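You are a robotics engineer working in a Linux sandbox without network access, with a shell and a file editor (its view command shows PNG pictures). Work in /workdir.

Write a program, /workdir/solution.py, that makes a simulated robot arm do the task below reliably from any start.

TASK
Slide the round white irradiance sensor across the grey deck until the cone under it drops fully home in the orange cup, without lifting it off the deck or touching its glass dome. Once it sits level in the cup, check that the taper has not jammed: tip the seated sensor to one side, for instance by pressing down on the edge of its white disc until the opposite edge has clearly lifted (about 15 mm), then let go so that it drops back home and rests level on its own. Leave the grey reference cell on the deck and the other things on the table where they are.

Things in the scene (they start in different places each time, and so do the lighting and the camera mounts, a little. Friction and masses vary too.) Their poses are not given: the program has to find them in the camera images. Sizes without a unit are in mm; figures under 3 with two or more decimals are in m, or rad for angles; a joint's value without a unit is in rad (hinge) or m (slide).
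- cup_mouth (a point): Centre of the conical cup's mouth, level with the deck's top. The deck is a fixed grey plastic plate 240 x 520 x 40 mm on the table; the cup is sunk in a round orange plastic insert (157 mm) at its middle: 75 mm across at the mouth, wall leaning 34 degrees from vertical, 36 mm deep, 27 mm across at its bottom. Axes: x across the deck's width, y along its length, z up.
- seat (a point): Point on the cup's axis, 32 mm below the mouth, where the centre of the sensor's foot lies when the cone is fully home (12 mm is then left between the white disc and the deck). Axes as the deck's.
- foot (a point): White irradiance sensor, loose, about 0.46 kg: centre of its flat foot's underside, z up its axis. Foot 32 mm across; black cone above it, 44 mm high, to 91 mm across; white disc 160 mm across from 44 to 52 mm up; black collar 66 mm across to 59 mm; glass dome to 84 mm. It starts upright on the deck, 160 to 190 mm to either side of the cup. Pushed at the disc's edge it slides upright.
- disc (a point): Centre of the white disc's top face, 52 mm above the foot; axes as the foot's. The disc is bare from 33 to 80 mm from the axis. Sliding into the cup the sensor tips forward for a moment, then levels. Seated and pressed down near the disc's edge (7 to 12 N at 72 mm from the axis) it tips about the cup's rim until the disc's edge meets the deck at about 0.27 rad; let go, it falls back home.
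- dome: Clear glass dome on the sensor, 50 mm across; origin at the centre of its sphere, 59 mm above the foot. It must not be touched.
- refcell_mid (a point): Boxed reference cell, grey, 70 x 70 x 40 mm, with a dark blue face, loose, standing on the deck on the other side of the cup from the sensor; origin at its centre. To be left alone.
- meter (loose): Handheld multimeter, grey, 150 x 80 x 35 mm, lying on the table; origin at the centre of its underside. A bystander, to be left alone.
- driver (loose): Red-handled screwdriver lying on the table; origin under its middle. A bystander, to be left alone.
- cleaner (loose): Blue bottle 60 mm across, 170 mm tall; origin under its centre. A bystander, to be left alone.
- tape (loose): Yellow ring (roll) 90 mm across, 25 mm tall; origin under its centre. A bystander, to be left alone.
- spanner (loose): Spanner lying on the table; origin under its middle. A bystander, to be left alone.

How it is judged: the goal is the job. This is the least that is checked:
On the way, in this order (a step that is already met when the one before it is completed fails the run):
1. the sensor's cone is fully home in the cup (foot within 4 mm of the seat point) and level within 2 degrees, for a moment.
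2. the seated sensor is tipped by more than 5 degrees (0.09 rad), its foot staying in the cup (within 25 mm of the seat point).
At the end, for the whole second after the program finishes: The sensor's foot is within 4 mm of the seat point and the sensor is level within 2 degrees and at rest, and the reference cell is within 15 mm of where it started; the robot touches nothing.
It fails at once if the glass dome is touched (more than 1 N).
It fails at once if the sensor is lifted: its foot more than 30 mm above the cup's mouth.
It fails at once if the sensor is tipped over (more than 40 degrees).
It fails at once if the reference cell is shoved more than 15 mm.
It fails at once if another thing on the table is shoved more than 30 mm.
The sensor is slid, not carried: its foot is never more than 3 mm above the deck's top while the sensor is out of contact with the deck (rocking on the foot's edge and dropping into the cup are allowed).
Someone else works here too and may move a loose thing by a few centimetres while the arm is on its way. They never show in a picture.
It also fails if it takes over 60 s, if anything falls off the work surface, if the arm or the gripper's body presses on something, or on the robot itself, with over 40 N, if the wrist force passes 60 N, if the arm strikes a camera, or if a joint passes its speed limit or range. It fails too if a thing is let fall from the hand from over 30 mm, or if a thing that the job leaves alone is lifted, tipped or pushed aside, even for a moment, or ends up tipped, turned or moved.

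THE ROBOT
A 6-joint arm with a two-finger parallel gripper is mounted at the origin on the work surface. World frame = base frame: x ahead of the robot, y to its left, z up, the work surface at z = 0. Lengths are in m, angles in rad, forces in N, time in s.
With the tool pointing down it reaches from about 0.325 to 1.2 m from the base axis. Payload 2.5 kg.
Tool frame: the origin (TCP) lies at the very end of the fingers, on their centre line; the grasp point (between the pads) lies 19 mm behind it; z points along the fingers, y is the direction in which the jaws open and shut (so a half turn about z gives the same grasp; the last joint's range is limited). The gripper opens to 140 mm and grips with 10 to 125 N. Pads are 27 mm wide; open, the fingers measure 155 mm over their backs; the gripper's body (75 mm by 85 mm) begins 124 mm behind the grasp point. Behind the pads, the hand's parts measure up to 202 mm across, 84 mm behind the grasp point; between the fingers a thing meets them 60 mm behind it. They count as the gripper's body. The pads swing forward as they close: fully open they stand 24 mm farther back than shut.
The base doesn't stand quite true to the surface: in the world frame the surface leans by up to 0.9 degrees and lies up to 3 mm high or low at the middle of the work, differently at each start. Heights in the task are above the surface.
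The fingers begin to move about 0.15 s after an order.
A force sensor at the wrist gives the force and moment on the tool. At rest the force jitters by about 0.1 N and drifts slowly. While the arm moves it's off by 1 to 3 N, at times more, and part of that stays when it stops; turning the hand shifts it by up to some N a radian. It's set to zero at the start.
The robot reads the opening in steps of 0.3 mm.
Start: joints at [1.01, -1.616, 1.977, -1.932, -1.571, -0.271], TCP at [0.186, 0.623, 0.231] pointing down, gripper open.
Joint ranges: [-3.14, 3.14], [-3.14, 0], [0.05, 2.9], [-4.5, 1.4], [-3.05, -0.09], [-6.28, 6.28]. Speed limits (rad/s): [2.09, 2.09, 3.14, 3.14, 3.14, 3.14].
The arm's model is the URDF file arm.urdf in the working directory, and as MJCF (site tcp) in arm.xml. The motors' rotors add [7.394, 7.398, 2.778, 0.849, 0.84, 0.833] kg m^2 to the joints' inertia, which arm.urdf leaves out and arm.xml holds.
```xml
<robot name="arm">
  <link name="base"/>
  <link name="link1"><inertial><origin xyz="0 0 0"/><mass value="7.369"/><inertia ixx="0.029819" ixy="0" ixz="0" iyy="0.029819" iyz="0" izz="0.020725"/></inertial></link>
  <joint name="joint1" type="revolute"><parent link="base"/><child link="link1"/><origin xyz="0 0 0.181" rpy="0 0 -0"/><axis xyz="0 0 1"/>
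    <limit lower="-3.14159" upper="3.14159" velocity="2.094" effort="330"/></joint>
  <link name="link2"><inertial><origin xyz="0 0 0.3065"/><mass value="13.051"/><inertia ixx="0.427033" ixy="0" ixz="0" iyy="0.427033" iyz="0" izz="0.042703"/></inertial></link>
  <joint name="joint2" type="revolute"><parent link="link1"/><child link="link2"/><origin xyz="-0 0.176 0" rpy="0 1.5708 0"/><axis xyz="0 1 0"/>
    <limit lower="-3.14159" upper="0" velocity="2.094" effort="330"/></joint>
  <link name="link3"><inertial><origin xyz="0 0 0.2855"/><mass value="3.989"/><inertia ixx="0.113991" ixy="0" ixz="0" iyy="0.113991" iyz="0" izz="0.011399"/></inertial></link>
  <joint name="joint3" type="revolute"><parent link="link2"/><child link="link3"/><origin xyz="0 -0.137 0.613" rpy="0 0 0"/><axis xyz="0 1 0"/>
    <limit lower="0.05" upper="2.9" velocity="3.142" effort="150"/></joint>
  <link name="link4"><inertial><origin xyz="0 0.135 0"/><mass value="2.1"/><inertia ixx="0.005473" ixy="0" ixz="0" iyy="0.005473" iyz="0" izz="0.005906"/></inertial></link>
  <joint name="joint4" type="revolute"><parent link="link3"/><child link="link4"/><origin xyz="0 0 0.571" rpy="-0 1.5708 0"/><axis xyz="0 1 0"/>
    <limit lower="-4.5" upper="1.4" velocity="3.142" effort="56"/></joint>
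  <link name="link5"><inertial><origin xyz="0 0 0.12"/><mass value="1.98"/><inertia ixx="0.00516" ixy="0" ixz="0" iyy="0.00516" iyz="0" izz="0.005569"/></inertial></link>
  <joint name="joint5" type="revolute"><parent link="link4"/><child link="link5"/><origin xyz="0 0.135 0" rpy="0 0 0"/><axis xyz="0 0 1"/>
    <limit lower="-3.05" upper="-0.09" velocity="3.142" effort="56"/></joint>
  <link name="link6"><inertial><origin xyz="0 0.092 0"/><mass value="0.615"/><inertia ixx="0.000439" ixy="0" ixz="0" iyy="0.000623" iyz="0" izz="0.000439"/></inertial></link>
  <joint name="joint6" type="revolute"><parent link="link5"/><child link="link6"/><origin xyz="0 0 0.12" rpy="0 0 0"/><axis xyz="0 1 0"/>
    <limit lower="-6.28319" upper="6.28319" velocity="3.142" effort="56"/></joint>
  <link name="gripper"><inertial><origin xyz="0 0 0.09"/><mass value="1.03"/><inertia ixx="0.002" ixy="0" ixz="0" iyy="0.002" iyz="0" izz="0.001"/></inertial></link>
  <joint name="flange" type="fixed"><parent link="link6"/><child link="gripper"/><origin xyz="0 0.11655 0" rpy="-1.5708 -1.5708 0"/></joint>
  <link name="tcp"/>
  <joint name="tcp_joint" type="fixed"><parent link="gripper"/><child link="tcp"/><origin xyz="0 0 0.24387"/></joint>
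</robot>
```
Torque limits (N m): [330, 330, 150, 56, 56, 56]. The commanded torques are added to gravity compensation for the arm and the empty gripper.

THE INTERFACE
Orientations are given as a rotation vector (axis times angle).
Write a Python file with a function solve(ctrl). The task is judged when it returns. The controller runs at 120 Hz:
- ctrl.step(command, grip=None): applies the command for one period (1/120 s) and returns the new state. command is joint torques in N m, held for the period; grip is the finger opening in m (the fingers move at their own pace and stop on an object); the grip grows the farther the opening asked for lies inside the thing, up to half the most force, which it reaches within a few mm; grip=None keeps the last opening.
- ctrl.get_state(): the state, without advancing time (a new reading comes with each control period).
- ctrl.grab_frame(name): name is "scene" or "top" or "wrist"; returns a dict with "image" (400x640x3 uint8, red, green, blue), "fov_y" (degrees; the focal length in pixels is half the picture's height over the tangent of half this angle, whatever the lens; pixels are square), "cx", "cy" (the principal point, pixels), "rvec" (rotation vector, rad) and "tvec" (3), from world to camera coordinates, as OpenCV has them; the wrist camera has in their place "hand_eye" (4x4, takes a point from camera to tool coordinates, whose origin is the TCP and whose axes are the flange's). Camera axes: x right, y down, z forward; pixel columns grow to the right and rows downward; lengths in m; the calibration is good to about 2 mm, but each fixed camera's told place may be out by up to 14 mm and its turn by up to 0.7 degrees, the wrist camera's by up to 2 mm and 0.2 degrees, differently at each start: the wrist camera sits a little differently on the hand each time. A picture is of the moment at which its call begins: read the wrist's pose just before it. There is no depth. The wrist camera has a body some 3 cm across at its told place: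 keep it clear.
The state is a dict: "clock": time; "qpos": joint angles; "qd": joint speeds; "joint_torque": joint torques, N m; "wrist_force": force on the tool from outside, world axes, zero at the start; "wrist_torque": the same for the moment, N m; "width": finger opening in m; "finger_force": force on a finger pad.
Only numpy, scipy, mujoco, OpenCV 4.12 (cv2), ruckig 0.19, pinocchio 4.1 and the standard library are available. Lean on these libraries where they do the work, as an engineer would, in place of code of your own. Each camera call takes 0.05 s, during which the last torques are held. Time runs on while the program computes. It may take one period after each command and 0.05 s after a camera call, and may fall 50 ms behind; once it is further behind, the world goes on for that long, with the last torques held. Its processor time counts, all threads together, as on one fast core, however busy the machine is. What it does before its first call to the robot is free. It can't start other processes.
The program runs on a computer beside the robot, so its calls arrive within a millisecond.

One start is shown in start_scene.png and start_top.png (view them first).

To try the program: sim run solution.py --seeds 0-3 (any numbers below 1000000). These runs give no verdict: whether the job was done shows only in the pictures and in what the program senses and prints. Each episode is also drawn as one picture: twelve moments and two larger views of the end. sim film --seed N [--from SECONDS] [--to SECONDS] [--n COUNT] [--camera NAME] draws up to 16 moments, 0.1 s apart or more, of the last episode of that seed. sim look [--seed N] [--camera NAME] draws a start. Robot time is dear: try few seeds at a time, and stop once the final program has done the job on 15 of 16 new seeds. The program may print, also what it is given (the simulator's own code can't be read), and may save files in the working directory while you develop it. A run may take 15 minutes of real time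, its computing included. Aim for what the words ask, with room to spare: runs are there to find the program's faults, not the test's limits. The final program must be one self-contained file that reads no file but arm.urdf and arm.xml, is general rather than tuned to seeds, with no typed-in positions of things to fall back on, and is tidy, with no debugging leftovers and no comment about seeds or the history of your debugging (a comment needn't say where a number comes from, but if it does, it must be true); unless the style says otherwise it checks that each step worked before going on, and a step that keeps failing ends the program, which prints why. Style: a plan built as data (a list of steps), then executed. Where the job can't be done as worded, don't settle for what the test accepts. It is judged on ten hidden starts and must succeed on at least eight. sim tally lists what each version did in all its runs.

View /workdir/start_scene.png

View /workdir/start_top.png

```bash
cd /workdir; ls -la; cat arm.xml; sim --help; nproc; python -V
```

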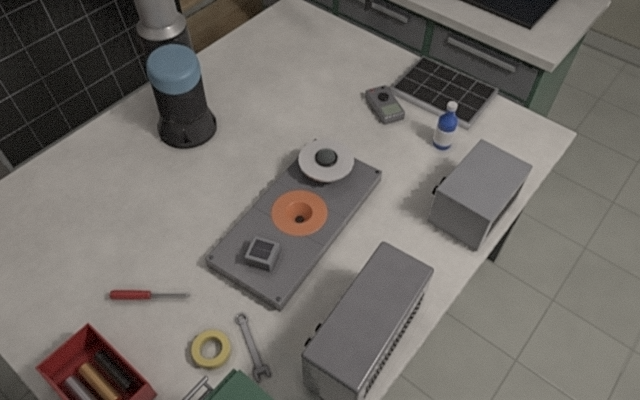

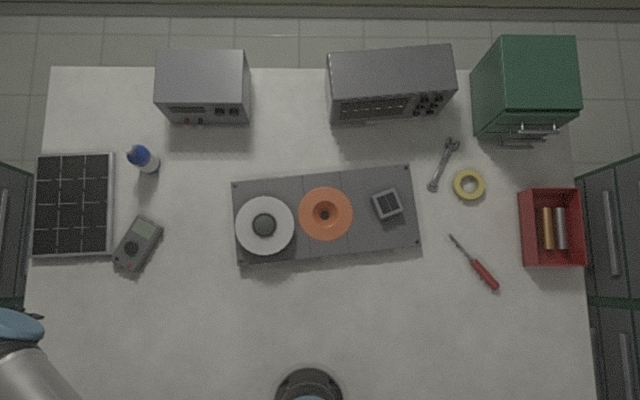

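```text
total 720
drwxr-xr-x  3 agent agent   4096 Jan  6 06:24 .
drwxr-xr-x 23 root  root    4096 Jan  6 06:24 ..
-rw-r--r--  1 agent agent   2862 Jan  1  1970 arm.urdf
-rw-r--r--  1 agent agent   1916 Jan  1  1970 arm.xml
drwxr-xr-x  2 agent agent   4096 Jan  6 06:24 pics
-rw-r--r--  1 agent agent 357986 Jan  1  1970 start_scene.png
-rw-r--r--  1 agent agent 356093 Jan  1  1970 start_top.png
<mujoco model="arm">
  <compiler angle="radian" eulerseq="XYZ"/>
  <worldbody>
    <body name="link1" pos="0 0 0.181" euler="0 0 -0">
      <joint name="joint1" axis="0 0 1" range="-3.14159 3.14159" armature="7.39"/>
      <inertial pos="0 0 0" mass="7.369" fullinertia="0.029819 0.029819 0.020725 0 0 0"/>
      <body name="link2" pos="-0 0.176 0" euler="0 1.5708 0">
        <joint name="joint2" axis="0 1 0" range="-3.14159 0" armature="7.4"/>
        <inertial pos="0 0 0.3065" mass="13.051" fullinertia="0.427033 0.427033 0.042703 0 0 0"/>
        <body name="link3" pos="0 -0.137 0.613" euler="0 0 0">
          <joint name="joint3" axis="0 1 0" range="0.05 2.9" armature="2.78"/>
          <inertial pos="0 0 0.2855" mass="3.989" fullinertia="0.113991 0.113991 0.011399 0 0 0"/>
          <body name="link4" pos="0 0 0.571" euler="-0 1.5708 0">
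            <joint name="joint4" axis="0 1 0" range="-4.5 1.4" armature="0.849"/>
            <inertial pos="0 0.135 0" mass="2.1" fullinertia="0.005473 0.005473 0.005906 0 0 0"/>
            <body name="link5" pos="0 0.135 0" euler="0 0 0">
              <joint name="joint5" axis="0 0 1" range="-3.05 -0.09" armature="0.84"/>
              <inertial pos="0 0 0.12" mass="1.98" fullinertia="0.00516 0.00516 0.005569 0 0 0"/>
              <body name="link6" pos="0 0 0.12" euler="0 0 0">
                <joint name="joint6" axis="0 1 0" range="-6.28319 6.28319" armature="0.833"/>
                <inertial pos="0 0.092 0" mass="0.615" fullinertia="0.000439 0.000623 0.000439 0 0 0"/>
                <body name="gripper" pos="0 0.11655 0" euler="-1.5708 -1.5708 0">
                  <inertial pos="0 0 0.090" mass="1.03" diaginertia="0.002 0.002 0.001"/>
                  <site name="tcp" pos="0 0 0.24387"/>
                </body>
              </body>
            </body>
          </body>
        </body>
      </body>
    </body>
  </worldbody>
</mujoco>usage: sim [-h] {run,look,film,tally} ...

positional arguments:
  {run,look,film,tally}

options:
  -h, --help            show this help message and exit
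4
Python 3.13.15
```

```bash
cd /workdir; sim run --help; sim look --help; sim film --help; for s in 1 2 3; do sim look --seed $s; done; sim look --seed 1 --camera wrist; ls pics
```

```text
usage: sim run [-h] [--seeds SEEDS] [--film] program

positional arguments:
  program

options:
  -h, --help     show this help message and exit
  --seeds SEEDS
  --film
usage: sim look [-h] [--seed SEED] [--camera CAMERA]

options:
  -h, --help       show this help message and exit
  --seed SEED
  --camera CAMERA
usage: sim film [-h] [--seed SEED] [--from START] [--to STOP] [--n N]
                [--camera CAMERA]

options:
  -h, --help       show this help message and exit
  --seed SEED
  --from START
  --to STOP
  --n N
  --camera CAMERA
picture: /workdir/pics/look_1.png
picture: /workdir/pics/look_2.png
picture: /workdir/pics/look_3.png
picture: /workdir/pics/look_4.png
look_1.png
look_2.png
look_3.png
look_4.png
```

View /workdir/pics/look_1.png

View /workdir/pics/look_2.png

View /workdir/pics/look_3.png

View /workdir/pics/look_4.png

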